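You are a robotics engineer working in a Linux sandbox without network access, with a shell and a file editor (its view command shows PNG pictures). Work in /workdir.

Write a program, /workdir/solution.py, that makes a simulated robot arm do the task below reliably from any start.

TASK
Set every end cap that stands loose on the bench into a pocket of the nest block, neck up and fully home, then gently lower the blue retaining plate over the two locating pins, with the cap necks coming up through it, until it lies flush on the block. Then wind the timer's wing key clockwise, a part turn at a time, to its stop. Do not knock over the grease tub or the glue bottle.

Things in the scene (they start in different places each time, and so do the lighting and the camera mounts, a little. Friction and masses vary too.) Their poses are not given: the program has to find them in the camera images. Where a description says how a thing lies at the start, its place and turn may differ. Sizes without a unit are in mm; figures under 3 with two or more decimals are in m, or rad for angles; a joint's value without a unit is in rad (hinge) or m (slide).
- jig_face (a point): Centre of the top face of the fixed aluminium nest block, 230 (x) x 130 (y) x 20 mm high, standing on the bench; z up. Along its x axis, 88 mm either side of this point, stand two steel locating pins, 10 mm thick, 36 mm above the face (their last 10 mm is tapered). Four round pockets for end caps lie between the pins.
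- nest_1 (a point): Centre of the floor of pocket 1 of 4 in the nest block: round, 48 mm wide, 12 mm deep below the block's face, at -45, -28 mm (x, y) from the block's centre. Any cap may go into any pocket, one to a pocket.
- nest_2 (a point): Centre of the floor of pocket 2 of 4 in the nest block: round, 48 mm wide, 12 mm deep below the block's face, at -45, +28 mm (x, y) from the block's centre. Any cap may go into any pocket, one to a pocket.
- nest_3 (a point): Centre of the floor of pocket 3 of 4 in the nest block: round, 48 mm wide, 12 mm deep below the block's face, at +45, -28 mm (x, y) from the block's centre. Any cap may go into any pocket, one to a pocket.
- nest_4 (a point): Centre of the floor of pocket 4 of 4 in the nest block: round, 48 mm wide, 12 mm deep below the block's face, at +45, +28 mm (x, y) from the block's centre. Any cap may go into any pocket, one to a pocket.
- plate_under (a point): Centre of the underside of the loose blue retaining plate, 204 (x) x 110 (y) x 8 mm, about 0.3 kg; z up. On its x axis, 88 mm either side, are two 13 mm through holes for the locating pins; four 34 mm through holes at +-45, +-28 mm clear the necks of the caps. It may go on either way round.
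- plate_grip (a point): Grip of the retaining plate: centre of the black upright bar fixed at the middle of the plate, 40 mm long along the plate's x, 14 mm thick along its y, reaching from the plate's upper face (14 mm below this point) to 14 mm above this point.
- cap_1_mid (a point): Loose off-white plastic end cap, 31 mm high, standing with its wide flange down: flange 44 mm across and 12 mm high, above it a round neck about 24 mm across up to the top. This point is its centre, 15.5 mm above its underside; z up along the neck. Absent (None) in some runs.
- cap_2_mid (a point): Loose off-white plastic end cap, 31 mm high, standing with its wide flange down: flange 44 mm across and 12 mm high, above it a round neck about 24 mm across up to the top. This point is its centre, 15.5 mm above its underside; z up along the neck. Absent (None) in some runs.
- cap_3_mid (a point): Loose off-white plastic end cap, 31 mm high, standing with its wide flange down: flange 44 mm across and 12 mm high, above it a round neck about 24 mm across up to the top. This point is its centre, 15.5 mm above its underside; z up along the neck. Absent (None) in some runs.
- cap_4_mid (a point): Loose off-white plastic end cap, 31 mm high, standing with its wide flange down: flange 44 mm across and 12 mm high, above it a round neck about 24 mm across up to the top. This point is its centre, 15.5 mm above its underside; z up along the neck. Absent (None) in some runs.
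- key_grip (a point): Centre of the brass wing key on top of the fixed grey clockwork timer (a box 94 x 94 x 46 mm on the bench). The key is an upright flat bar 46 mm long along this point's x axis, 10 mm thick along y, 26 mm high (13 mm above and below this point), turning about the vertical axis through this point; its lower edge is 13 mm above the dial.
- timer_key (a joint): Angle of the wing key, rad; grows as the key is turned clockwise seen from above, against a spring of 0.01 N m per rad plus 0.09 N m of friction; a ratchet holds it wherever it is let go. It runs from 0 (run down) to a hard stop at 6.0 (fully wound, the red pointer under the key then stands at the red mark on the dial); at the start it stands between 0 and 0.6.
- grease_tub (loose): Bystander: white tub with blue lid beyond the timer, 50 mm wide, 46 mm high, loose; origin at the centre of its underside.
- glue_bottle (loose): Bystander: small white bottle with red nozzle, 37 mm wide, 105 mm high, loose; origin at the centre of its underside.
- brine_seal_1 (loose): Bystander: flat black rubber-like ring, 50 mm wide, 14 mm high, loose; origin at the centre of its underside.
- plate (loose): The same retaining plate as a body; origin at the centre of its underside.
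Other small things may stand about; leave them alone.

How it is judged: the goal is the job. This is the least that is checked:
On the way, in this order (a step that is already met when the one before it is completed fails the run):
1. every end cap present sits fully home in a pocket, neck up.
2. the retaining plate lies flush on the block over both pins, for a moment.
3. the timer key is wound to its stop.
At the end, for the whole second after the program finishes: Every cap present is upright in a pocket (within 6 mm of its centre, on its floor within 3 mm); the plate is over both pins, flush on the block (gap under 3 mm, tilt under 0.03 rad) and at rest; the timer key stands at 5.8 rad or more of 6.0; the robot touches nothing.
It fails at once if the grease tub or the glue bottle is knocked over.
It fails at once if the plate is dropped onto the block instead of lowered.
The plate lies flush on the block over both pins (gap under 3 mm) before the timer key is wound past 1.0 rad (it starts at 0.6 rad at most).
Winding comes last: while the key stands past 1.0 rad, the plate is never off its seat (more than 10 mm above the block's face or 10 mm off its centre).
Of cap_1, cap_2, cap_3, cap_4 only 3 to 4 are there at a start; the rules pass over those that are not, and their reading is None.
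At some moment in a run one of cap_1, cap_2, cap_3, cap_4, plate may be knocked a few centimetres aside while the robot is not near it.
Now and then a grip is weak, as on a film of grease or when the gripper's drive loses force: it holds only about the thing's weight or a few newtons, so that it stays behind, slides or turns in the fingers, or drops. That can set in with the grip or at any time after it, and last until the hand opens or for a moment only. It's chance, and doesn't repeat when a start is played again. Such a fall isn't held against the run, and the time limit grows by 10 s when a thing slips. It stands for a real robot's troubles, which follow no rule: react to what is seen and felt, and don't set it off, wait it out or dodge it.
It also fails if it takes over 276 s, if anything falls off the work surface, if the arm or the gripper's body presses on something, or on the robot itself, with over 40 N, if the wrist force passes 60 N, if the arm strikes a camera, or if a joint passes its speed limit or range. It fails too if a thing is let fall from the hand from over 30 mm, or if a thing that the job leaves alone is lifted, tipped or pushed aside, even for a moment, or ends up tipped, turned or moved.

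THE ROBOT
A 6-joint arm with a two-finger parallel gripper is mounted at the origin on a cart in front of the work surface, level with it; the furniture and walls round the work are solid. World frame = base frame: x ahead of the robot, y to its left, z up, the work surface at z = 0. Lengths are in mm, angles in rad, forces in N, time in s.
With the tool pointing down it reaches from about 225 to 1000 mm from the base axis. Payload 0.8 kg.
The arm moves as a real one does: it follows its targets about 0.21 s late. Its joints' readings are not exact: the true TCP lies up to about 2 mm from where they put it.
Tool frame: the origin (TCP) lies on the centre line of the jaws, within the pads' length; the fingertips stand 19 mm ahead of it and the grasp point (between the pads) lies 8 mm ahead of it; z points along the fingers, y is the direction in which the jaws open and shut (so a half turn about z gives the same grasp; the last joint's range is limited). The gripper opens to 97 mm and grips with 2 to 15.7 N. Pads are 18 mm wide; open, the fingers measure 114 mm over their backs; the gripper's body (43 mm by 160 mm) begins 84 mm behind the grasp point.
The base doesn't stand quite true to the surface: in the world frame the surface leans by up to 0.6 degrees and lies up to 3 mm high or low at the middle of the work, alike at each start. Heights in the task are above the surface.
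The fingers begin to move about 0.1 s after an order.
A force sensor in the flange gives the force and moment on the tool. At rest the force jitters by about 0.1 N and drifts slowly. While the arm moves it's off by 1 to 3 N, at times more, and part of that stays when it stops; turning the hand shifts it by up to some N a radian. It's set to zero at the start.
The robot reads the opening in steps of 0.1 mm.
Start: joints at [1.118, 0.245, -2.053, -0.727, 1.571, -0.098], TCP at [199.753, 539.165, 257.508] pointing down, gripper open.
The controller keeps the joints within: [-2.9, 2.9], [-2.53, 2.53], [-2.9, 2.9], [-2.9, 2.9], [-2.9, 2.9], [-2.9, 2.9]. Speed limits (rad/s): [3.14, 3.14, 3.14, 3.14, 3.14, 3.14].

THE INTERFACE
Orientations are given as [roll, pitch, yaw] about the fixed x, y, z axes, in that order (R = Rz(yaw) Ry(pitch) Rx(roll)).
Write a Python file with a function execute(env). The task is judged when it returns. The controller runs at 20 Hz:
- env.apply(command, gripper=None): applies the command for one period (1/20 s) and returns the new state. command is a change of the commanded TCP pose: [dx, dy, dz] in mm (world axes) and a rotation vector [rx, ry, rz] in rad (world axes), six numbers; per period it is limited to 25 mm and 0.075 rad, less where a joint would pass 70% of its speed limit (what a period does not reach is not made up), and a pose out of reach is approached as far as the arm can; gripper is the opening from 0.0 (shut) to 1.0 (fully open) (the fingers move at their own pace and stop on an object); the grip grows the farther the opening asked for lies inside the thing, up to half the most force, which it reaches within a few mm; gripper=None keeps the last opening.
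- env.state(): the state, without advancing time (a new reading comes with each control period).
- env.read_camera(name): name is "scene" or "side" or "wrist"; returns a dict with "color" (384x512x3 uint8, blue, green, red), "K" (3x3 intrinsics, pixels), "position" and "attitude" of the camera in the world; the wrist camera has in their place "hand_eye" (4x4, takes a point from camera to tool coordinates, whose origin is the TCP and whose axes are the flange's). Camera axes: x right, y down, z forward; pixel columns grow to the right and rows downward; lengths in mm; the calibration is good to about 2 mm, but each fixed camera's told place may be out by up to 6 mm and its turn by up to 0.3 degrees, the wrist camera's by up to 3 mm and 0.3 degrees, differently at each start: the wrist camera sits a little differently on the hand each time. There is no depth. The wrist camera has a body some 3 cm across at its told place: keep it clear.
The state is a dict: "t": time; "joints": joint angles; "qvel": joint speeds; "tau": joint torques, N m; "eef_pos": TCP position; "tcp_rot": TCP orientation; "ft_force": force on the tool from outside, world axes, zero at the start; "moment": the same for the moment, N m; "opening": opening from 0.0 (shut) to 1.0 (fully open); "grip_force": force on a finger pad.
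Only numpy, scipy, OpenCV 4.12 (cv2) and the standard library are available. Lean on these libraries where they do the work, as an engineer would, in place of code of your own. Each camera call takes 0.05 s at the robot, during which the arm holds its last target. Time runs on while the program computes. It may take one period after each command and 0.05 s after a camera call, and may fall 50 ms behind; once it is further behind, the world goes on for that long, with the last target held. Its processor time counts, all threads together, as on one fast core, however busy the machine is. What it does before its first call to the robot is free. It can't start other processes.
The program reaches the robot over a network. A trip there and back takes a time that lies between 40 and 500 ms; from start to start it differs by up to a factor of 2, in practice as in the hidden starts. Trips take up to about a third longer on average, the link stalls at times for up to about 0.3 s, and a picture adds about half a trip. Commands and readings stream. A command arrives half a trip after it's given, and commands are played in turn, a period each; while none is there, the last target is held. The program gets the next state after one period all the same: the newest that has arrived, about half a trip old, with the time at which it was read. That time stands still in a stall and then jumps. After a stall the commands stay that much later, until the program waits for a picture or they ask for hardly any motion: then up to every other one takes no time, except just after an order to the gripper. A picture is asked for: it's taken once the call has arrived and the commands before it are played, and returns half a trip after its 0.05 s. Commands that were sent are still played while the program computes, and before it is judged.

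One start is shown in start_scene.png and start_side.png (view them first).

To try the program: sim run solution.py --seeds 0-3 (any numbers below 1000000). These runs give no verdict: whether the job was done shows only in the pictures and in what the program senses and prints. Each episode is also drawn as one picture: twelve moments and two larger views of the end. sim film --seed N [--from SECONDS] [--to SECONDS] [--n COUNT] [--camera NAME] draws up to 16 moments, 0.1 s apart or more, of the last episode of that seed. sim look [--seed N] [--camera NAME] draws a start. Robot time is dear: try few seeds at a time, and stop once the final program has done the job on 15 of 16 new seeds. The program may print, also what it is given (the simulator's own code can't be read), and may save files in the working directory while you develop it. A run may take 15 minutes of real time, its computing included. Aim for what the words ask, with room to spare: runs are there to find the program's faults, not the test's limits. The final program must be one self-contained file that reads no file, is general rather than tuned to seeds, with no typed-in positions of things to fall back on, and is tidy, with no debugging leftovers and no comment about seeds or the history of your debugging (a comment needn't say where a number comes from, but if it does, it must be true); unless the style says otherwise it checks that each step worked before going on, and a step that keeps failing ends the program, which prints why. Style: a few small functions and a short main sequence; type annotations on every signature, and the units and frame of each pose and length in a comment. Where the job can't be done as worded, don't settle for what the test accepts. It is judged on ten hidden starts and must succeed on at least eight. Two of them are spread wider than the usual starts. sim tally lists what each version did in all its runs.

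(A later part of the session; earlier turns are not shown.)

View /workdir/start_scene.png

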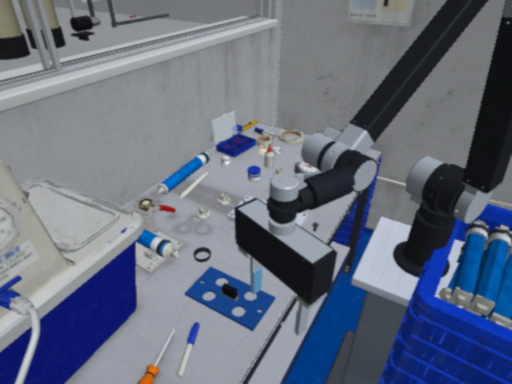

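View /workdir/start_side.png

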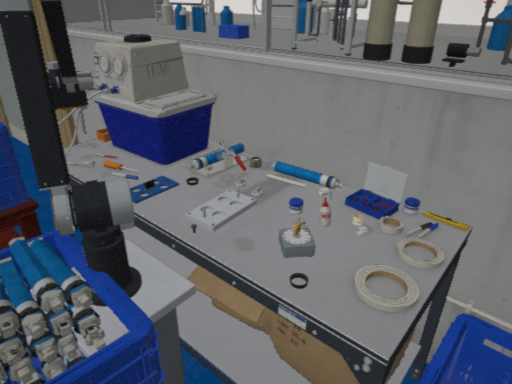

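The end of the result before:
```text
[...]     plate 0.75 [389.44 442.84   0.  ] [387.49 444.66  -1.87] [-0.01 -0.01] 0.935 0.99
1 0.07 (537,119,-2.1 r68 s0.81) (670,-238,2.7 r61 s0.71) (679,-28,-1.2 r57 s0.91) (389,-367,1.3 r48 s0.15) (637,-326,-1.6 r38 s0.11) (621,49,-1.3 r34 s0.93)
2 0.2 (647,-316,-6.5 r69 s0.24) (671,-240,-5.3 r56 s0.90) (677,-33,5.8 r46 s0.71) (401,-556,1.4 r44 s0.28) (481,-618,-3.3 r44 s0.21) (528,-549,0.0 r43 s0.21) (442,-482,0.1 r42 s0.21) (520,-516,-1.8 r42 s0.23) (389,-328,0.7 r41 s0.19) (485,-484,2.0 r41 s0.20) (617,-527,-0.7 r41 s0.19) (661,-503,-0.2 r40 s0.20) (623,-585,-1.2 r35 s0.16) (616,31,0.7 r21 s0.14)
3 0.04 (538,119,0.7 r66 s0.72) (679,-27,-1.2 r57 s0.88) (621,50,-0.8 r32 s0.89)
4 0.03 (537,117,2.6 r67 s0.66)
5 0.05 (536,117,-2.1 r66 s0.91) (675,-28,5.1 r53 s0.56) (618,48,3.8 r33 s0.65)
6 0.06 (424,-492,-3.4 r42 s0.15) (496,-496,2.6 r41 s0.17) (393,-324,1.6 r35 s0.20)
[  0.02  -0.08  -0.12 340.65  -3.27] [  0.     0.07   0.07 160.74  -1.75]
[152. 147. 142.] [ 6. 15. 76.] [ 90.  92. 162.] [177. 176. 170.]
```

```bash
cd /workdir; python3 - <<'E'
s=open('dev/core.py').read()
s=s.replace("cv2.GaussianBlur(np.log(np.maximum(channel, 0) + 60), (0, 0), 0.6)","cv2.GaussianBlur(channel / float(view.image[:230].mean()), (0, 0), 0.6)").replace("> 0.025)","> 0.04)")
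open('dev/core.py','w').write(s)
E
cat > dev/t4.py <<'E'
import sys; sys.path.insert(0,'dev')
from t1 import *
import core
np.set_printoptions(precision=3,suppress=True,linewidth=200)
obs=[];P=[]
for f in sorted(glob.glob('dev/rec/*cal*')):
    shots,log=pickle.load(open(f,'rb'))
    vs=[mk(c,s) for c,s in shots]
    for v,(c,s) in zip(vs,shots):
        v.tool[:3,:3]=Rotation.from_rotvec(Rotation.from_euler('z',s['joints'][0]).apply([.0028,.0035,0])).as_matrix()@v.tool[:3,:3]
    block=find_block(vs[5])[1]; told=vs[0].hand_eye
    he,block=calibrate(vs[5:],block)
    for v in vs: v.hand_eye=told
    he,block=calibrate(vs[5:],block); print(block[:3,2:].T)
    caps=[]
    for v in vs:
        v.hand_eye=he
        s,p=find_plate(v)
        if s>.7: q,s2=fit_plate(v,p); print('plate',transform(np.linalg.inv(block),q[:3,3]),s2)
        for p,r in cap_spots(v):
            d={}; pose,s=fit_cap(v,frame(p),dbg=d)
            if s>.5:
                k=[i for i in caps if np.linalg.norm(P[i][:2]-pose[:2,3])<20]
                if not k: P.append(pose[:3,3].copy()); caps.append(len(P)-1); k=[len(P)-1]
                good=np.zeros(80,bool); good[d['use']]=abs(d['m'])<1
                obs.append((v,k[0],good,d['found'],block))
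grp=np.r_[[0]*40,[1]*16,[2]*24]
def res(x):
    out=[]
    for v,k,good,found,block in obs:
        c=x[6+2*k:8+2*k]
        z0=block[2,3]-20-block[:2,2]@(c-block[:2,3])
        ray=np.c_[found,np.ones(80)]@np.linalg.inv(v.K).T@v.camera[:3,:3].T
        pt=v.camera[:3,3]+ray*((z0+x[3+grp]-v.camera[2,3])/ray[:,2])[:,None]
        out.append((np.linalg.norm(pt[:,:2]-c,axis=1)-x[grp])[good])
    return np.concatenate(out)
r=least_squares(res,np.r_[22,12,8.5,12,31,31,np.array(P)[:,:2].ravel()],loss='soft_l1',f_scale=.3)
print(r.x[:6],np.std(r.fun))
E
python3 dev/t4.py
```

```text
calib 24 [-0.605 -1.61   0.153  0.     0.003  0.001 -1.565 -0.26  -1.219 -0.007  0.004 -0.001] rms 0.08107932433150393
calib 24 [-0.592 -1.609  0.183  0.     0.003  0.001  0.011  0.004 -0.027 -0.001  0.     0.   ] rms 0.08010369701189442
[[ -0.007  -0.006   1.   ]
 [470.618 -19.773  18.754]]
plate [ 162.009 -299.136  -23.845] 0.9930555555555556
calib 26 [ 2.53  -1.137  0.073  0.     0.001 -0.001  1.02  -2.482 -0.991  0.004 -0.005  0.002] rms 0.09270218088592017
calib 24 [ 2.522 -1.104 -0.003  0.001  0.001 -0.001 -0.02  -0.006  0.07   0.    -0.001  0.   ] rms 0.09217553639080164
[[ -0.005  -0.005   1.   ]
 [543.722 -18.045  19.078]]
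plate [-51.691 371.525 -23.286] 1.0
calib 27 [ 0.32  -2.134 -0.782 -0.001 -0.002 -0.001 -2.205 -1.038 -1.628 -0.006  0.002  0.006] rms 0.16462416159538298
calib 27 [ 0.328 -2.14  -0.747 -0.001 -0.003 -0.001  0.005  0.005 -0.033 -0.001  0.     0.   ] rms 0.16425455541271236
[[ -0.004  -0.006   1.   ]
 [475.171 -22.655  18.339]]
plate [  35.102 -223.73   -24.004] 0.9722222222222222
plate [  34.997 -226.051  -22.889] 1.0
plate [  33.687 -226.843  -24.973] 0.9305555555555556
[21.865 12.144  8.449  9.204 30.691 31.195] 0.7353743432505025
```

```bash
cd /workdir; cat > solution.py <<'E'
"""Load the end caps into the nest block, fit the retaining plate and wind the timer.

Everything is located with the wrist camera, which is first calibrated on the block's bolts.

Units are mm, rad, N and s throughout.
  pose: 4x4 matrix from a thing's frame to the world (base) frame. The origin is the centre of the
        underside for a cap and the plate, of the top face for the block, of the dial for the timer.
  hand: [x, y, z, yaw, pitch] of the TCP in the world frame; pitch is about the jaws' axis, 0 = down.
  edges: rows of [x, y, z, nx, ny, nz, wall] in a thing's frame: a point on the rim of an upper face,
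        the rim's outward normal, and the height of the wall below it if that has the face's colour.
"""
from __future__ import annotations

from dataclasses import dataclass, replace
from itertools import permutations
from typing import Any, Sequence

import cv2
import numpy as np
from scipy import ndimage
from scipy.optimize import least_squares
from scipy.spatial.distance import cdist
from scipy.spatial.transform import Rotation

Array = np.ndarray

PERIOD = 0.05  # s
JAW_SPAN = 97.0  # mm between the open pads
FINGERTIP = 19.0  # mm ahead of the TCP
SAFE_Z = 150.0  # mm, world height of the TCP at which the fingers clear the glue bottle
SURVEY = [(440, 310), (600, 130), (600, -170), (440, -270), (460, 0)]  # mm, world xy of the TCP
SURVEY_Z = 330.0  # mm, world height of the TCP
TRIES = 5

BLOCK_HEIGHT, PIN_HEIGHT, DIAL_HEIGHT, KEY_TOP = 20.0, 36.0, 46.0, 39.0  # mm; key top above the dial
BOLTS = np.array([(105.0, 55, 0), (105, -55, 0), (-105, -55, 0), (-105, 55, 0)])  # mm, block frame
POCKETS = np.array([(45.0, 28, -12), (45, -28, -12), (-45, -28, -12), (-45, 28, -12)])  # mm, block frame
KEY_STOP = 6.0  # rad
STROKE = 2.2  # rad, the longest part turn of the key


class Failure(Exception):
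    """A step that cannot be completed."""


# ---------------------------------------------------------------- geometry

def shifted(pose: Array, change: Sequence[float]) -> Array:
    """The pose moved by [x, y, z, rotation vector] in its own frame."""
    step = np.eye(4)
    step[:3, :3] = Rotation.from_rotvec(change[3:]).as_matrix()
    step[:3, 3] = change[:3]
    return pose @ step


def upright(position: Sequence[float], yaw: float = 0.0) -> Array:
    return shifted(np.eye(4), [*position, 0, 0, yaw])


def transform(pose: Array, points: Array) -> Array:
    return points @ pose[:3, :3].T + pose[:3, 3]


def heading(pose: Array) -> float:
    return float(np.arctan2(pose[1, 0], pose[0, 0]))


def nearest_turn(angle: float, near: float, period: float = np.pi) -> float:
    """The angle plus the whole number of periods that brings it closest to `near`."""
    return angle + period * round((near - angle) / period)


def offset_from(pose: Array, seat: Array) -> tuple[float, float, float]:
    """Sideways distance, height and tilt of a pose in the seat's frame."""
    local = np.linalg.inv(seat) @ pose
    return np.hypot(*local[:2, 3]), local[2, 3], np.arccos(min(local[2, 2], 1.0))


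def hand_rotation(hand: Array) -> Rotation:
    return Rotation.from_euler("xyz", [np.pi, hand[4], hand[3]])


def circle(radius: float, centre: Sequence[float], count: int, outward: int = 1, wall: float = 0.0) -> Array:
    angles = np.linspace(0, 2 * np.pi, count, endpoint=False)
    spokes = np.c_[np.cos(angles), np.sin(angles), np.zeros(count)]
    return np.c_[centre + radius * spokes, outward * spokes, np.full(count, wall)]


def rectangle(length: float, width: float, z: float, wall: float) -> Array:
    sides = [(x * length / 2, s * width / 2, z, 0, s, 0, wall) for s in (-1, 1) for x in np.linspace(-0.9, 0.9, 20)]
    ends = [(s * length / 2, y * width / 2, z, s, 0, 0, wall) for s in (-1, 1) for y in np.linspace(-0.8, 0.8, 10)]
    return np.array(sides + ends)


CAP_EDGES = np.vstack([circle(21.9, (0, 0, 9), 40), circle(12.1, (0, 0, 31), 16), circle(8.5, (0, 0, 31), 24, -1)])
PLATE_EDGES = np.vstack([rectangle(204, 110, 8, 8),
                         *(circle(17, (x, y, 8), 16, -1, 8) for x, y, _ in POCKETS),
                         *(circle(6.5, (x, 0, 8), 10, -1, 8) for x in (-88, 88))])
DIAL_EDGES = circle(42, (0, 0, 0), 48)


# ---------------------------------------------------------------- camera and arm

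@dataclass
class View:
    """A wrist picture with what is needed to relate it to the world."""
    image: Array  # blue, green, red
    K: Array  # pixels
    tool: Array  # pose of the tool, as read from the joints
    gap: float  # mm between the pads
    hand_eye: Array  # camera to tool
    lean: Array  # rad, world rotation vector from the tool's read attitude to its true one

    def camera(self) -> Array:
        tool = self.tool.copy()
        tool[:3, :3] = Rotation.from_rotvec(self.lean).as_matrix() @ tool[:3, :3]
        return tool @ self.hand_eye

    def project(self, points: Array) -> Array:
        """Pixels of world points."""
        rays = transform(np.linalg.inv(self.camera()), points) @ self.K.T
        return rays[..., :2] / rays[..., 2:]

    def clear(self) -> Array:
        """Mask of the pixels that the gripper does not hide."""
        mask = np.zeros(self.image.shape[:2], np.uint8)
        mask[2:335, 2:-2] = 1
        for side in (-1, 1):
            finger = [(x * half, side * (self.gap / 2 + y), z)  # mm, tool frame
                      for half, back, z in ((10.5, 10, 20), (13, 14, -60)) for x in (-1, 1) for y in (-1, back)]
            outline = self.project(transform(self.tool, np.array(finger)))
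            cv2.fillConvexPoly(mask, cv2.convexHull(outline.astype(np.int32)), 0)
        return mask

    def plan(self, channel: Array, centre: Sequence[float], half: float, step: float) -> tuple[Array, Array, Array]:
        """A channel resampled on the level square round a world point, at `step` mm a cell.

        Returns the values, the mask of the cells seen, and the matrix from [row, column, 1] to the world.
        """
        cells = round(half / step)
        grid = np.array([[step, 0, centre[0] - cells * step], [0, step, centre[1] - cells * step], [0, 0, centre[2]]])
        warp = self.K @ np.linalg.inv(self.camera())[:3] @ np.vstack([grid[:, [1, 0, 2]], [0, 0, 1]])
        size, flags = (2 * cells + 1,) * 2, cv2.WARP_INVERSE_MAP | cv2.INTER_LINEAR
        values = cv2.warpPerspective(channel.astype(np.float32), warp, size, flags=flags,
                                     borderMode=cv2.BORDER_REPLICATE)
        return values, cv2.warpPerspective(self.clear(), warp, size, flags=flags), grid

    def overview(self, channel: Array, z: float, step: float = 2.0) -> tuple[Array, Array, Array]:
        """The plan of all that is in sight at world height z."""
        return self.plan(channel, [*self.tool[:2, 3], z], 380, step)


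class Arm:
    """Streams smooth moves and keeps track of the commanded hand."""

    def __init__(self, env: Any) -> None:
        self.env = env
        self.state = env.state()
        self.hand = self.measured(0.0)
        self.hand_eye = env.read_camera("wrist")["hand_eye"]
        self.lean = np.zeros(3)

    def measured(self, near_yaw: float) -> Array:
        _, pitch, yaw = self.state["tcp_rot"]
        return np.r_[self.state["eef_pos"], nearest_turn(yaw, near_yaw, 2 * np.pi), pitch]

    def gap(self) -> float:
        return self.state["opening"] * JAW_SPAN

    def step(self, hand: Array, gap: float | None = None) -> None:
        turn = hand_rotation(hand) * hand_rotation(self.hand).inv()
        command = np.r_[hand[:3] - self.hand[:3], turn.as_rotvec()]
        self.state = self.env.apply(command, None if gap is None else gap / JAW_SPAN)
        self.hand = hand

    def hold(self, seconds: float) -> None:
        for _ in range(round(seconds / PERIOD)):
            self.step(self.hand)

    def jaws(self, gap: float) -> None:
        """Order a gap in mm and wait for the fingers to stop."""
        self.step(self.hand, gap)
        self.hold(0.5)
        for _ in range(10):
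            before, since = self.gap(), self.state["t"]
            self.hold(0.2)
            if abs(self.gap() - before) < 0.3 and self.state["t"] > since + 0.1:
                return

    def glide(self, goal: Sequence[float], speed: float = 400.0, spin: float = 1.4) -> None:
        """A straight move to a hand that peaks below `speed` mm/s and `spin` rad/s."""
        start, change = self.hand, np.asarray(goal, float) - self.hand
        distance = np.linalg.norm(change[:3])
        seconds = max(1.5 * distance / speed, np.sqrt(distance / 250), 1.5 * abs(change[3]) / spin, 3 * abs(change[4]))
        for u in np.linspace(0, 1, int(seconds / PERIOD) + 3)[1:]:
            self.step(start + change * u * u * (3 - 2 * u))

    def glide_z(self, z: float, speed: float = 250.0) -> None:
        self.glide([*self.hand[:2], z, *self.hand[3:]], speed)

    def travel(self, goal: Sequence[float], over: float = SAFE_Z, speed: float = 400.0) -> None:
        """Go to a hand, moving sideways only with the TCP at world height `over` or above."""
        if self.hand[2] < over - 2:
            self.glide_z(over, min(speed, 250.0))
        self.glide([*goal[:2], max(goal[2], over), *goal[3:]], speed)
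        if goal[2] < over:
            self.glide_z(goal[2], 150.0)

    def lower(self, z: float) -> float:
        """Creep down to world height z or until something resists; returns the mm left to go."""
        rest = self.state["ft_force"][2]
        for count in range(int((self.hand[2] - z) / 0.45) + 12):
            self.step(np.r_[self.hand[:2], max(self.hand[2] - 0.45, z), self.hand[3:]])
            if self.state["ft_force"][2] - rest > 6.0:
                self.step(np.r_[self.hand[:2], self.state["eef_pos"][2], self.hand[3:]])
                break
        return self.state["eef_pos"][2] - z

    def look(self) -> View:
        """Come to rest, touching nothing, and take a wrist picture."""
        self.hold(0.55)
        for _ in range(4):
            shot = self.env.read_camera("wrist")
            self.hold(PERIOD)
            if np.abs(self.state["qvel"]).max() < 0.006:
                break
        self.hand = self.measured(self.hand[3])
        tool = upright(self.state["eef_pos"])
        tool[:3, :3] = Rotation.from_euler("xyz", self.state["tcp_rot"]).as_matrix()
        return View(shot["color"].astype(np.float32), shot["K"], tool, self.gap(), self.hand_eye, self.lean)

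    def look_at(self, point: Array, yaw: float, height: float, ahead: float = 0.0) -> View:
        """A picture from `height` mm above a world point and `ahead` mm beyond it along the tool's x."""
        hand = np.array([0, 0, 0, yaw, 0.0])
        hand[:3] = point - hand_rotation(hand).apply(self.hand_eye[:3, 3] + [-ahead, 0, height])
        self.travel(hand, min(hand[2], SAFE_Z))
        return self.look()


# ---------------------------------------------------------------- finding things

def colours(view: View) -> dict[str, Array]:
    """Masks of the strongly coloured things."""
    blue, green, red = cv2.split(view.image)
    return {"blue": blue > 1.6 * red + 10,
            "red": (red > 1.6 * green + 10) & (red > 1.6 * blue + 10),
            "brass": (red > 1.8 * blue + 10) & (green > 0.65 * red) & (green < 0.95 * red)}


def points_of(view: View, colour: str, z: float, step: float = 4.0) -> Array:
    """World xy of everything of a colour, taking it to lie at world height z."""
    values, seen, grid = view.overview(colours(view)[colour], z, step)
    return np.argwhere(values * seen > 0.5) * step + grid[:2, 2]


def spots(values: Array, seen: Array, inner: float, ring: tuple[float, float]) -> Array:
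    """Mean over a disk less the mean over a ring round it; radii in cells."""
    span = int(ring[1]) + 1
    radius = np.hypot(*np.mgrid[-span:span + 1, -span:span + 1])
    disk, rim = radius <= inner, (radius >= ring[0]) & (radius <= ring[1])
    return cv2.filter2D(values, -1, disk / disk.sum() - rim / rim.sum()) * cv2.erode(seen, disk.astype(np.uint8))


def peaks(response: Array, least: float, size: int) -> Array:
    """Cells of the local maxima, strongest first."""
    cells = np.argwhere((response == ndimage.maximum_filter(response, size)) & (response > least))
    return cells[np.argsort(-response[tuple(cells.T)])][:60]


def find_rectangle(response: Array, grid: Array, length: float, width: float, full: float) -> tuple[float, Array]:
    """Score (0 to 1) and pose of the best four spots at a rectangle's corners; `full` is a sure spot's response."""
    step = grid[0, 0]
    strength = np.minimum(ndimage.maximum_filter(response, 5) / full, 1)
    best = (0.0, np.eye(4))
    for a, b in permutations(peaks(response, full / 2, 7), 2):
        side = np.hypot(*(b - a))
        if abs(side * step - length) < 4:
            across = np.array([a[1] - b[1], b[0] - a[0]]) / side * width / step
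            corners = np.array([a, b, a + across, b + across])
            score = ndimage.map_coordinates(strength, corners.T, order=0).mean()
            if score > best[0]:
                best = (score, upright(grid @ [*corners.mean(axis=0), 1], np.arctan2(*(b - a)[::-1])))
    return best


def fit_edges(view: View, channel: Array, edges: Array, guess: Array, freedom: Sequence[float],
              reach: Sequence[float] = (6, 3, 2)) -> tuple[float, Array]:
    """Fit a model's edges to the steps down in a channel; returns the share of edges that agree and the pose.

    `freedom` is how far the guess may be out along and about its axes, `reach` the pixels searched each round.
    """
    channel, clear = cv2.GaussianBlur(channel / view.image[:230].mean(), (0, 0), 0.6), view.clear()
    change, pose, normals = np.zeros(6), guess, edges[:, 3:6]
    for span in reach:
        points = edges[:, :3].copy()
        eye = transform(np.linalg.inv(pose), view.camera()[:3, 3])
        points[:, 2] -= edges[:, 6] * (((eye - points) * normals).sum(axis=1) > 0)
        pixels = view.project(transform(pose, points))
        along = view.project(transform(pose, points + np.cross([0, 0, 0.1], normals))) - pixels
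        across = np.c_[-along[:, 1], along[:, 0]] / np.linalg.norm(along, axis=1, keepdims=True)
        offsets = np.arange(-span - 1, span + 1.01, 0.25)
        samples = pixels[:, None] + offsets[:, None] * across[:, None]
        profile = ndimage.map_coordinates(channel, samples.T[::-1], order=1, mode="nearest")
        drop = ndimage.gaussian_filter1d(profile[:-8] - profile[8:], 1.0, axis=0)
        visible = ndimage.map_coordinates(clear, pixels.T[::-1], order=0) > 0
        used = visible & (drop.max(axis=0) > 0.04)
        found = pixels + offsets[4:-4][drop.argmax(axis=0), None] * across

        def misses(trial: Array) -> Array:
            moved = view.project(transform(shifted(guess, trial * freedom), points))
            return ((moved - found) * across).sum(axis=1)[used]

        change = least_squares(lambda u: np.r_[3 * np.arctan(2.5 * misses(u) / span), u], change, max_nfev=12).x
        pose = shifted(guess, change * freedom)
    return (np.abs(misses(change)) < 0.7).sum() / max(visible.sum(), len(edges) / 2), pose


def fit_cap(view: View, guess: Array, freedom: Sequence[float]) -> tuple[float, Array]:
    return fit_edges(view, view.image @ np.float32([-1, 1, 1]), CAP_EDGES, guess, freedom)


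def fit_plate(view: View, guess: Array) -> tuple[float, Array]:
    return fit_edges(view, -view.image[..., 2], PLATE_EDGES, guess, (8, 8, 8, 0.08, 0.08, 0.1), (12, 8, 5, 3, 2))


def find_block(view: View) -> tuple[float, Array]:
    """The block, by its four dark corner bolts."""
    darkness, seen, grid = view.overview(-np.log(view.image.mean(axis=2) + 10), BLOCK_HEIGHT, 1.5)
    radius = 1.5 * np.hypot(*np.mgrid[-6:7, -6:7])
    surround = cv2.dilate(darkness, ((radius > 7) & (radius < 8.6)).astype(np.uint8))
    return find_rectangle((cv2.blur(darkness, (3, 3)) - surround) * seen, grid, *(2 * BOLTS[0, :2]), 0.4)


def find_caps(view: View, bench: float) -> list[tuple[float, Array]]:
    """Caps standing neck up: cream disks that have a cap's edges. `bench` is its world height."""
    blue, green, red = cv2.split(cv2.GaussianBlur(view.image, (0, 0), 1) + 5)
    tint = np.log((red + green) / (2 * blue))
    tint -= np.median(tint[:230][np.abs(tint[:230]) < 0.2])
    values, seen, grid = view.overview(np.clip(tint, 0, 0.1), bench + 14)
    guesses = [upright(grid @ [*cell, 1] - [0, 0, 14]) for cell in peaks(spots(values, seen, 10, (13, 17)), 0.02, 17)]
    fits = [fit_cap(view, guess, (8, 8, 2, 0, 0, 0)) for guess in guesses]
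    return [fit for fit in fits if fit[0] > 0.55]


def find_plate(view: View, heights: Sequence[float]) -> tuple[float, Array]:
    """The plate, by its four large holes, with its underside near one of some world heights."""
    fits = [(0.0, np.eye(4))]
    for z in heights:
        values, seen, grid = view.overview(~colours(view)["blue"], z + 8)
        score, top = find_rectangle(spots(values, seen, 7, (9, 12)), grid, *(2 * POCKETS[0, :2]), 0.9)
        if score > 0.6:
            fits.append(fit_plate(view, shifted(top, [0, 0, -8, 0, 0, 0])))
    return best_of(fits)


def find_dial(view: View, bench: float) -> tuple[float, Array]:
    """The timer's dial: a white disk under something of brass."""
    values, seen, grid = view.overview(colours(view)["brass"], bench + DIAL_HEIGHT + KEY_TOP - 10)
    guesses = [upright([*(grid @ [*cell, 1])[:2], bench + DIAL_HEIGHT])
               for cell in peaks(spots(values, seen, 13, (17, 21)), 0.1, 25)]
    return best_of([(0.0, np.eye(4))] + [
        fit_edges(view, view.image[..., 0], DIAL_EDGES, guess, (20, 20, 1, 0, 0, 0), (16, 10, 5, 2))
        for guess in guesses])


def best_of(fits: Sequence[tuple[float, Array]]) -> tuple[float, Array]:
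    return max(fits, key=lambda fit: fit[0])


def found(fit: tuple[float, Array], what: str) -> Array:
    if fit[0] < 0.6:
        raise Failure(f"cannot see {what}")
    return fit[1]


# ---------------------------------------------------------------- survey and calibration

def survey(arm: Arm) -> list[View]:
    views = []
    for x, y in SURVEY:
        arm.travel([x, y, SURVEY_Z, 0, 0])
        views.append(arm.look())
    return views


def bolt_pixel(view: View, bolt: Array) -> Array | None:
    """The centre of the bolt expected at a world point, or None if it is not plainly seen."""
    for half in (10.0, 7.0, 7.0):
        values, seen, grid = view.plan(view.image.mean(axis=2), bolt, half, 0.25)
        dark = np.clip(0.8 - values / np.percentile(values, 70), 0, 0.3)
        if not seen.all() or not 30 < (dark > 0.1).sum() * 0.25 ** 2 < 100:
            return None
        bolt = grid @ [*ndimage.center_of_mass(dark), 1]
    return view.project(bolt)


def calibrate(arm: Arm, rough: Array) -> Array:
    """Correct the camera's mounting and the tool's lean from several views of the block; returns its pose."""
    yaw = nearest_turn(heading(rough), 0.0)
    views = [arm.look_at(rough[:3, 3], yaw + turn * np.pi / 2, height, 35)
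             for turn, height in ((1, 340), (1, 260), (0, 340), (-1, 260), (-1, 340))]
    told, rough = arm.hand_eye, upright(rough[:3, 3], yaw)
    spread = np.r_[2, 2, 1.5, [0.004] * 3, 20, 20, 2, 0.008, 0.008, 0.1, 0.004, 0.004]

    def model(u: Array) -> tuple[list[View], Array]:
        mount, place, lean = np.split(u * spread, [6, 12])
        hand_eye = shifted(told, mount)
        return [replace(view, hand_eye=hand_eye, lean=np.r_[lean, 0]) for view in views], shifted(rough, place)

    def misses(u: Array) -> Array:
        trial_views, pose = model(u)
        pixels = np.array([view.project(transform(pose, BOLTS)) for view in trial_views])
        return np.array([pixels[index] - pixel for index, pixel in sightings.items() if pixel is not None]).ravel()

    change = np.zeros(len(spread))
    for _ in range(2):
        fitted, block = model(change)
        sightings = {(i, j): bolt_pixel(view, bolt)
                     for i, view in enumerate(fitted) for j, bolt in enumerate(transform(block, BOLTS))}
        change = least_squares(lambda u: np.r_[misses(u) / 0.15, u], change, loss="soft_l1", f_scale=2).x
    if len(misses(change)) < 24 or np.median(np.abs(misses(change))) > 0.5:
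        raise Failure("the views of the block do not agree")
    fitted, block = model(change)
    arm.hand_eye, arm.lean = fitted[0].hand_eye, fitted[0].lean
    print("DBG calib", len(misses(change)) // 2, misses(change).std().round(3), (change * spread).round(4), block[:3, 3])
    return block


# ---------------------------------------------------------------- carrying

@dataclass
class Part:
    """How a kind of thing is held."""
    name: str
    width: float  # mm between the pads
    tip_height: float  # mm of the fingertips above its underside
    entry: float  # mm above its seat at which it can first touch the block


CAP = Part("cap", 24.0, 16.0, 12.0)
PLATE = Part("plate", 14.0, 12.5, PIN_HEIGHT)


def holding(arm: Arm, part: Part) -> bool:
    return abs(arm.gap() - part.width) < 4


def grip(arm: Arm, part: Part, pose: Array, yaw: float) -> bool:
    """Come down on a thing and close on it."""
    arm.step(arm.hand, part.width + 18)
    arm.travel([*transform(pose, np.array([0, 0, part.tip_height + 7])) + [0, 0, FINGERTIP - 7], yaw, 0],
               min(arm.hand[2], SAFE_Z))
    arm.jaws(0.0)
    print("DBG grip", part.name, arm.state["t"], arm.gap(), arm.state["grip_force"])
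    return holding(arm, part)


def release(arm: Arm, part: Part) -> None:
    arm.jaws(part.width + 18)
    arm.glide_z(arm.hand[2] + 25, 100.0)
    arm.glide_z(SAFE_Z)
    arm.step(arm.hand, JAW_SPAN)


def see_in_hand(arm: Arm, part: Part) -> Array | None:
    """The world pose of the thing in the fingers, or None if it is gone or hangs badly."""
    view = arm.look()
    guess = shifted(view.tool, [0, 0, FINGERTIP + part.tip_height, np.pi, 0, 0])
    score, pose = fit_plate(view, guess) if part is PLATE else best_of(
        [fit_cap(view, shifted(guess, [0, 0, -slid, 0, 0, 0]), (4, 1, 3, 0, 0.05, 0)) for slid in (0, 7)])
    print("DBG hand", part.name, arm.state["t"], round(score, 2), round(arm.gap(), 1), round(arm.state["grip_force"], 1), (np.linalg.inv(guess) @ pose)[:3, 3], (np.linalg.inv(guess) @ pose)[:2, 2])
    return pose if holding(arm, part) and score > 0.5 and offset_from(pose, guess)[2] < 0.2 else None


def insert(arm: Arm, part: Part, seat: Array) -> bool:
    """Line up the held thing over its seat and lower it home, searching a little if it catches."""
    for nudge in ((0, 0), (0, 0), (1.5, 0), (-1.5, 0), (0, 1.5), (0, -1.5)):
        pose = see_in_hand(arm, part)
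        if pose is None:
            return False
        goal = arm.hand.copy()
        if part is PLATE:
            goal[3] += nearest_turn(heading(seat) - heading(pose), 0.0)
            goal[4] += np.arcsin(pose[:3, 0] @ seat[:3, 2])
        reach = (hand_rotation(goal) * hand_rotation(arm.hand).inv()).apply(pose[:3, 3] - arm.hand[:3])
        goal[:3] = transform(seat, np.array([*nudge, part.entry / 2])) - reach
        home = goal[2] - part.entry / 2
        arm.travel([*goal[:2], home + part.entry + 4, *goal[3:]], arm.hand[2], 150.0)
        arm.hold(0.5)
        left = arm.lower(home - 1.5)
        print("DBG lower", arm.state["t"], round(left, 2), arm.state["ft_force"], arm.gap())
        if left < 4.5:
            return holding(arm, part)
        arm.glide_z(home + part.entry + 10, 60.0)
    return False


def transfer(arm: Arm, part: Part, pose: Array, yaws: tuple[float, float], seat: Array, clearance: float) -> bool:
    """Take a thing from its pose to its seat, carrying its underside at world height `clearance`.

    `yaws` are the hand's at the two ends. A thing that cannot be seated is set back down where it was.
    """
    seated = False
    if grip(arm, part, pose, yaws[0]):
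        start, over = arm.hand, clearance + part.tip_height + FINGERTIP
        hover = seat[2, 3] + part.entry + part.tip_height + FINGERTIP + 20
        arm.glide_z(start[2] + 10, 60.0)
        arm.travel([*seat[:2, 3], hover, yaws[1], 0], over, 250.0)
        seated = insert(arm, part, seat)
        if not seated and arm.gap() > 5:
            arm.travel(start + [0, 0, 25, 0, 0], over, 250.0)
            arm.hold(0.6)
            arm.lower(start[2])
    release(arm, part)
    return seated


# ---------------------------------------------------------------- the three steps

def loose_caps(views: Sequence[View], block: Array) -> list[Array]:
    """Poses of the caps in some views that do not stand in a pocket, each once."""
    fits = [fit for view in views for fit in find_caps(view, block[2, 3] - BLOCK_HEIGHT)]
    caps: list[Array] = []
    for _, pose in sorted(fits, key=lambda fit: -fit[0]):
        taken = np.array([*transform(block, POCKETS), *(cap[:3, 3] for cap in caps)])
        if cdist(pose[None, :2, 3], taken[:, :2]).min() > 30:
            caps.append(pose)
    return caps


def inspect_block(arm: Arm, block: Array) -> tuple[list[Array], int]:
    """The seats of the pockets that are empty, and the number of caps that are home."""
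    view = arm.look_at(block[:3, 3], heading(block), 300, 10)
    empty, home = [], 0
    for pocket in POCKETS:
        seat = shifted(block, [*pocket, 0, 0, 0])
        score, pose = fit_cap(view, seat, (3, 3, 2, 0.03, 0.03, 0))
        aside, height, tilt = offset_from(pose, seat)
        print("DBG pocket", round(score, 2), np.round([aside, height, tilt], 2))
        if score > 0.45 and aside < 3.5 and height < 5 and tilt < 0.12:
            home += 1
        else:
            empty.append(seat)
    return empty, home


def roomy_yaw(cap: Array, low: Array, tall: Array) -> float:
    """A hand yaw that keeps the fingers off the `low` and the gripper's body off the `tall` world xy points."""
    def room(yaw: float) -> float:
        axis = np.linspace(-1, 1, 17)[:, None] * [np.sin(yaw), -np.cos(yaw)]
        fingers = cdist(cap[:2, 3] + 30 * axis, low).min(initial=99) - 9
        body = cdist(cap[:2, 3] + 80 * axis, tall).min(initial=99) - 35
        return min(fingers, 15) + min(body, 15) - abs(yaw)

    return max(np.linspace(-np.pi / 2, np.pi / 2, 13), key=room)


def move_cap(arm: Arm, cap: Array, others: Sequence[Array], seat: Array, block: Array, tall: Array) -> bool:
    """Look closely at a cap seen earlier and set it into a pocket."""
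    bench = block[2, 3] - BLOCK_HEIGHT
    view = arm.look_at(cap[:3, 3], 0.0, 285)
    near = [pose for _, pose in find_caps(view, bench) if offset_from(pose, cap)[0] < 20]
    if not near:
        return False
    print("DBG cap", near[0][:3, 3], cap[:3, 3])
    low = np.vstack([transform(block, rectangle(230, 130, 0, 0)[:, :3])[:, :2], points_of(view, "blue", bench + 46),
                     *(circle(22, other[:3, 3], 12)[:, :2] for other in others)])
    yaw = roomy_yaw(near[0], low, tall)
    passes_tall = cdist(np.linspace(cap[:2, 3], seat[:2, 3], 30), tall).min(initial=99) < 75
    return transfer(arm, CAP, near[0], (yaw, yaw), seat, bench + (120 if passes_tall else 68))


def load_caps(arm: Arm, views: list[View], block: Array, dial: Array) -> None:
    tall = np.vstack([circle(40, dial[:3, 3], 12)[:, :2], *(points_of(view, "red", 85) for view in views)])
    caps, empty = loose_caps(views, block), [shifted(block, [*pocket, 0, 0, 0]) for pocket in POCKETS]
    print("DBG caps", [c[:3, 3] for c in caps])
    for _ in range(TRIES):
        while caps and empty:
            cap = caps.pop()
            empty.sort(key=lambda seat: -offset_from(cap, seat)[0])
            if not move_cap(arm, cap, caps, empty.pop(), block, tall):
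                break
        empty, home = inspect_block(arm, block)
        caps = loose_caps(survey(arm), block) if empty else []
        if not caps and home >= 3:
            print(f"{home} caps are home")
            return
    raise Failure(f"only {home} caps are home")


def fit_retainer(arm: Arm, plate: Array, block: Array) -> None:
    heights = block[2, 3] + np.array([-BLOCK_HEIGHT, 0, 20, 40])
    for _ in range(TRIES):
        score, plate = find_plate(arm.look_at(plate[:3, 3], nearest_turn(heading(plate), 0.0), 330, 25), heights)
        aside, height, tilt = offset_from(plate, block)
        print("DBG plate", round(score, 2), plate[:3, 3], plate[:2, 2], np.round([aside, height, tilt], 3))
        if score < 0.6:
            plate = found(best_of([find_plate(view, heights) for view in survey(arm)]), "the plate")
        elif aside < 4 and height < 2.5 and tilt < 0.025:
            print("the plate lies flush")
            return
        else:
            yaws = nearest_turn(heading(plate), 0.0), heading(block)
            if transfer(arm, PLATE, plate, yaws, block, block[2, 3] + 95) or arm.hand[0]:
                plate = block
    raise Failure("the plate will not lie flush on the block")


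def read_key(arm: Arm, dial: Array, yaw: float) -> tuple[Array, float, float]:
    """The dial's pose, and the world headings of the key's bar and of the red mark."""
    view = arm.look_at(dial[:3, 3], yaw, 240)
    dial = found(find_dial(view, dial[2, 3] - DIAL_HEIGHT), "the timer's dial")
    bar = points_of(view, "brass", dial[2, 3] + KEY_TOP, 1.0) - dial[:2, 3]
    bar = bar[np.hypot(*bar.T) < 30]
    mark = points_of(view, "red", dial[2, 3], 1.0) - dial[:2, 3]
    mark = mark[np.abs(np.hypot(*mark.T) - 37) < 4]
    if len(bar) < 200 or len(mark) < 3:
        raise Failure("cannot see the timer's key and its red mark")
    axis = np.linalg.eigh(np.cov(bar.T))[1][:, 1]
    print("DBG key", dial[:3, 3], bar.mean(0), len(bar), len(mark))
    return dial, np.arctan2(axis[1], axis[0]), np.arctan2(*mark.mean(axis=0)[::-1])


def wind_timer(arm: Arm, dial: Array) -> None:
    bearing = np.arctan2(dial[1, 3], dial[0, 3])
    expected, yaw = 0.3, bearing
    for _ in range(3 + TRIES):
        dial, bar, mark = read_key(arm, dial, yaw)
        angle = nearest_turn(KEY_STOP - (bar - mark), expected)
        print("DBG angle", arm.state["t"], angle)
        if angle > KEY_STOP - 0.07:
            print("the timer is wound")
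            return
        stroke = min(STROKE, KEY_STOP - angle + 0.2)
        yaw = nearest_turn(bar, bearing + stroke / 2)
        arm.step(arm.hand, 32.0)
        arm.travel([*dial[:2, 3], dial[2, 3] + 17 + FINGERTIP, yaw, 0], min(arm.hand[2], SAFE_Z))
        arm.jaws(0.0)
        arm.glide(arm.hand - [0, 0, 0, stroke, 0], spin=1.2)
        arm.hold(0.4)
        arm.jaws(36.0)
        arm.glide_z(SAFE_Z)
        arm.step(arm.hand, JAW_SPAN)
        expected, yaw = angle + stroke / 2, bearing
    raise Failure(f"the key stays at {angle:.2f} rad")


def execute(env: Any) -> None:
    cv2.setNumThreads(1)
    arm = Arm(env)
    try:
        views = survey(arm)
        block = calibrate(arm, found(best_of([find_block(view) for view in views]), "the nest block"))
        views = [replace(view, hand_eye=arm.hand_eye, lean=arm.lean) for view in views]
        bench = block[2, 3] - BLOCK_HEIGHT
        plate = found(best_of([find_plate(view, [bench]) for view in views]), "the plate")
        dial = found(best_of([find_dial(view, bench) for view in views]), "the timer")
        load_caps(arm, views, block, dial)
        fit_retainer(arm, plate, block)
        wind_timer(arm, dial)
    except Failure as failure:
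        print(f"stopped: {failure}")
E
cat > dev/mk.sh <<'E'
#!/bin/bash
# builds a recording copy of the solution
cd /workdir
{ cat solution.py; cat dev/rec.py; cat ${1:-/dev/null}; cat <<'P'
np.set_printoptions(precision=2,suppress=True,linewidth=200)
_ex=execute
def execute(env):
    env=Rec(env)
    try: _ex(env)
    finally: env.save('run')
P
} > dev/run.py
E
chmod +x dev/mk.sh
cat > dev/t5.py <<'E'
import sys; sys.path[:0]=['dev','.']
from solution import *
import pickle,glob
from lib import tool
np.set_printoptions(precision=2,suppress=True,linewidth=200)
def mk(c,s): return View(c['color'].astype(np.float32),c['K'],tool(s),s['opening']*97,c['hand_eye'],np.zeros(3))
if __name__=='__main__':
  V=[[mk(c,s) for c,s in pickle.load(open(f,'rb'))[0]][:5] for f in sorted(glob.glob('dev/rec/*cal*'))]
  V+=[[mk(c,s) for n,c,s in pickle.load(open(f,'rb'))] for f in sorted(glob.glob('dev/sw*.pkl'))]
  for vs in V:
    print([(round(float(s),2),p[:3,3].round().tolist()) for s,p in (find_dial(v,0) for v in vs) if s>0])
    b=best_of([find_block(v) for v in vs])[1]
    print('  ',[c[:3,3] for c in loose_caps(vs,b)], best_of([find_plate(v,[0]) for v in vs])[0])
E
python3 dev/t5.py
```

```text
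[(0.96, [443.0, -350.0, 37.0])]
   [array([ 615.29, -260.78,   -4.78]), array([617.9 ,  69.61,  -0.79]), array([660.24, -26.81,  -1.78])] 0.9930555555555556
[]
   [array([ 627.63, -141.38,   -3.57]), array([550.76, 110.7 ,  -3.7 ]), array([599.29, 208.66,  -3.27])] 1.0
[(0.96, [405.0, -291.0, 37.0]), (0.85, [403.0, -294.0, 38.0])]
   [array([684.62, 100.93,  -3.95]), array([634.18, 158.89,  -5.98]), array([ 624.48, -201.13,   -8.33]), array([ 710.18, -104.71,   -7.5 ])] 0.993006993006993
[(0.9, [337.0, -292.0, 39.0]), (0.94, [339.0, -288.0, 39.0]), (0.92, [339.0, -287.0, 39.0])]
   [array([664.58, -35.3 ,  -0.6 ]), array([653.39,  96.7 ,   0.22]), array([ 661.  , -132.23,   -1.14])] 0.9513888888888888
[(0.65, [343.0, -296.0, 38.0]), (0.94, [343.0, -295.0, 36.0]), (0.94, [342.0, -294.0, 34.0])]
   [array([ 683.36, -165.9 ,   -4.85]), array([655.55,  85.56,   0.34]), array([691.92, -79.97,  -2.88]), array([687.45,   6.17,  -0.93])] 0.9858156028368794
[(0.94, [501.0, -288.0, 37.0]), (0.98, [504.0, -284.0, 37.0]), (1.0, [505.0, -284.0, 37.0])]
   [array([634.35,  26.72,   1.26]), array([ 661.33, -112.16,   -1.93]), array([651.77,  99.59,   0.95])] 0.9791666666666666
[(0.88, [421.0, -329.0, 39.0]), (1.0, [422.0, -326.0, 38.0]), (0.98, [423.0, -325.0, 38.0])]
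   [array([620.99,  48.54,   1.05]), array([536.48, 119.07,  -0.02]), array([678.89, -28.31,   1.81]), array([ 671.23, -239.94,   -2.33])] 0.9538461538461539
```

```bash
cd /workdir; sed -i 's/circle(42, /circle(41, /; s/(440, 310), (600, 130), (600, -170), (440, -270)/(430, 310), (600, 130), (600, -170), (400, -290)/' solution.py; dev/mk.sh; sim run dev/run.py --seeds 0-1
```

```text
seed 0: ran (170.07 s, 4.14 s of it while the program computed)
  peaks (forces smoothed over 0.04 s; joint_speed as a share of its limit): {'wrist_N': 27.26, 'joint_speed': 0.45}
  printed:
    DBG calib 19 0.269 [-1.79 -1.19 -0.5   0.    0.01  0.    0.17 -0.58 -0.69  0.01 -0.   -0.    0.    0.  ] [470.52 -19.81  19.31]
    DBG caps [array([ 616.06, -261.32,   -5.7 ]), array([617.75,  69.59,  -1.99]), array([659.99, -28.11,  -2.86])]
    DBG cap [660.64 -27.1   -1.46] [659.99 -28.11  -2.86]
    DBG grip cap 29.3833 24.302236951118473 9.279047006730252
    DBG hand cap 32.5 0.65 24.3 9.1 [0.88 0.11 3.12] [ 0. -0.]
    DBG lower 35.5083 3.56 [ 4.24 -6.32  9.89] 24.302236951118473
    DBG cap [618.18  69.93  -0.27] [617.75  69.59  -1.99]
    DBG grip cap 41.6167 24.1756628003314 7.849999249886499
    DBG hand cap 44.9083 0.67 24.2 7.8 [0.78 0.37 1.22] [-0.  0.]
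    DBG lower 48.0167 2.96 [ 4.47 -5.32 11.39] 24.1756628003314
    DBG pocket 0.52 [ 1.4  -3.25  0.03]
    DBG pocket 0.57 [ 1.09 -4.47  0.03]
    DBG pocket 0.5 [ 3.36 10.13  0.1 ]
    DBG pocket 0.5 [2.83 9.57 0.08]
    DBG cap [ 555.27 -248.94   -3.59] [ 553.69 -248.72   -4.34]
    DBG grip cap 70.1167 23.92251449875725 7.958178400363991
    DBG hand cap 74.675 0.71 23.9 7.8 [1.73 0.31 3.72] [-0.  0.]
    DBG lower 77.725 3.18 [ 0.26 -0.5  11.13] 24.04908864954432
    DBG pocket 0.57 [ 1.79 -4.37  0.03]
    DBG pocket 0.55 [ 1.88 -4.92  0.04]
    DBG pocket 0.71 [ 1.9  -6.02  0.01]
    DBG pocket 0.5 [ 3.95 11.16  0.11]
    3 caps are home
    DBG plate 0.99 [404.27 313.8   -0.89] [-0. -0.] [340.02 -21.9    0.  ]
    DBG grip plate 98.525 14.049730737365369 7.8505658358335495
    DBG hand plate 103.05 0.18 0.5 0.0 [7.37 2.31 8.49] [ 0.43 -0.03]
    DBG plate 0.0 [0. 0. 0.] [0. 0.] [470.98 -18.17   0.01]
    DBG plate 1.0 [403.12 314.41  -0.98] [-0. -0.] [340.84 -21.99   0.  ]
    DBG grip plate 122.0667 14.049730737365369 7.840284705162048
    DBG hand plate 126.5583 0.83 14.0 7.8 [-0.22  0.59 -0.44] [-0.01 -0.01]
    DBG lower 132.575 0.92 [ 4.84 -7.95  4.91] 14.049730737365369
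    DBG plate 0.83 [470.49 -19.87  17.81] [-0.01 -0.01] [ 0.07 -1.5   0.  ]
    the plate lies flush
    DBG key [ 445.53 -349.54   43.02] [ 0.07 -0.22] 373 16
    DBG angle 138.1583 0.5107036121427777
    DBG key [ 445.5  -348.58   42.83] [-0.15 -0.16] 378 17
    DBG angle 149.3833 2.6895064889187172
    DBG key [ 445.6  -348.47   42.9 ] [-0.03 -0.09] 374 15
    DBG angle 159.5417 4.877490040766768
    DBG key [ 445.41 -348.5    43.13] [ 0.15 -0.08] 378 15
    DBG angle 168.375 6.003341177463424
    the timer is wound
    saved /workdir/dev/rec/004_run_394.pkl
seed 1: ran (128.5 s, 2.62 s of it while the program computed)
  peaks (forces smoothed over 0.04 s; joint_speed as a share of its limit): {'wrist_N': 19.12, 'joint_speed': 0.44}
  printed:
    DBG calib 19 0.16 [ 2.63 -0.38 -0.39  0.    0.    0.   -2.55 -1.04 -0.64  0.   -0.   -0.01  0.    0.01] [542.77 -18.32  19.36]
    DBG caps [array([ 626.07, -142.33,   -7.18]), array([597.65, 208.4 ,  -3.57]), array([549.63, 108.44,  -4.52])]
    DBG cap [550.91 107.97  -3.3 ] [549.63 108.44  -4.52]
    DBG grip cap 28.4333 24.302236951118473 7.856265175672661
    DBG hand cap 31.7083 0.72 24.3 7.8 [ 1.61 -0.35  4.07] [ 0. -0.]
    DBG lower 34.7583 3.37 [-7.97 -0.56  8.76] 24.302236951118473
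    DBG cap [598.46 207.32  -2.39] [597.65 208.4   -3.57]
    DBG grip cap 41.2 24.04908864954432 7.930012825784161
    DBG hand cap 44.9167 0.74 24.0 7.9 [ 1.49 -0.32  3.93] [-0. -0.]
    DBG lower 48.025 2.8 [-7.91  0.53 12.  ] 24.04908864954432
    DBG cap [ 627.56 -143.16   -4.15] [ 626.07 -142.33   -7.18]
    DBG grip cap 54.2167 24.302236951118473 7.850111167681462
    DBG hand cap 57.1833 0.75 24.3 7.8 [ 1.05 -0.23  4.35] [0. 0.]
    DBG lower 60.225 3.48 [-8.72 -0.15  9.2 ] 24.302236951118473
    DBG pocket 0.8 [ 1.86 -3.79  0.04]
    DBG pocket 0.8 [0.43 0.7  0.03]
    DBG pocket 0.44 [3.14 8.75 0.08]
    DBG pocket 0.91 [ 0.81 -1.75  0.01]
    3 caps are home
    DBG plate 0.99 [397.24 327.2   -1.3 ] [-0.   -0.01] [374.86 -21.63   0.01]
    DBG grip plate 79.8 14.049730737365369 7.840533927083015
    DBG hand plate 84.5583 0.98 14.0 7.8 [ 0.06  0.14 -0.27] [-0.   -0.01]
    DBG lower 90.5167 1.15 [-6.26 -0.52  6.73] 14.049730737365369
    DBG plate 0.9 [542.4  -18.38  18.4 ] [-0. -0.] [ 0.37 -0.97  0.  ]
    the plate lies flush
    DBG key [ 336.37 -390.05   41.59] [ 0.39 -0.31] 335 17
    DBG angle 96.2833 0.19191308170942234
    DBG key [ 336.61 -388.96   41.72] [ 0.24 -0.12] 334 17
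    DBG angle 106.375 2.371402604313465
    DBG key [ 336.81 -388.69   41.8 ] [0.3  0.46] 329 16
    DBG angle 116.5833 4.549900870739602
    DBG key [ 336.57 -389.14   41.58] [ 0.43 -0.16] 336 13
    DBG angle 126.875 5.996776406829991
    the timer is wound
    saved /workdir/dev/rec/003_run_258.pkl
seed 0 drawn, picture: /workdir/pics/film_14_0.png
seed 1 drawn, picture: /workdir/pics/film_14_1.png
2 run
```

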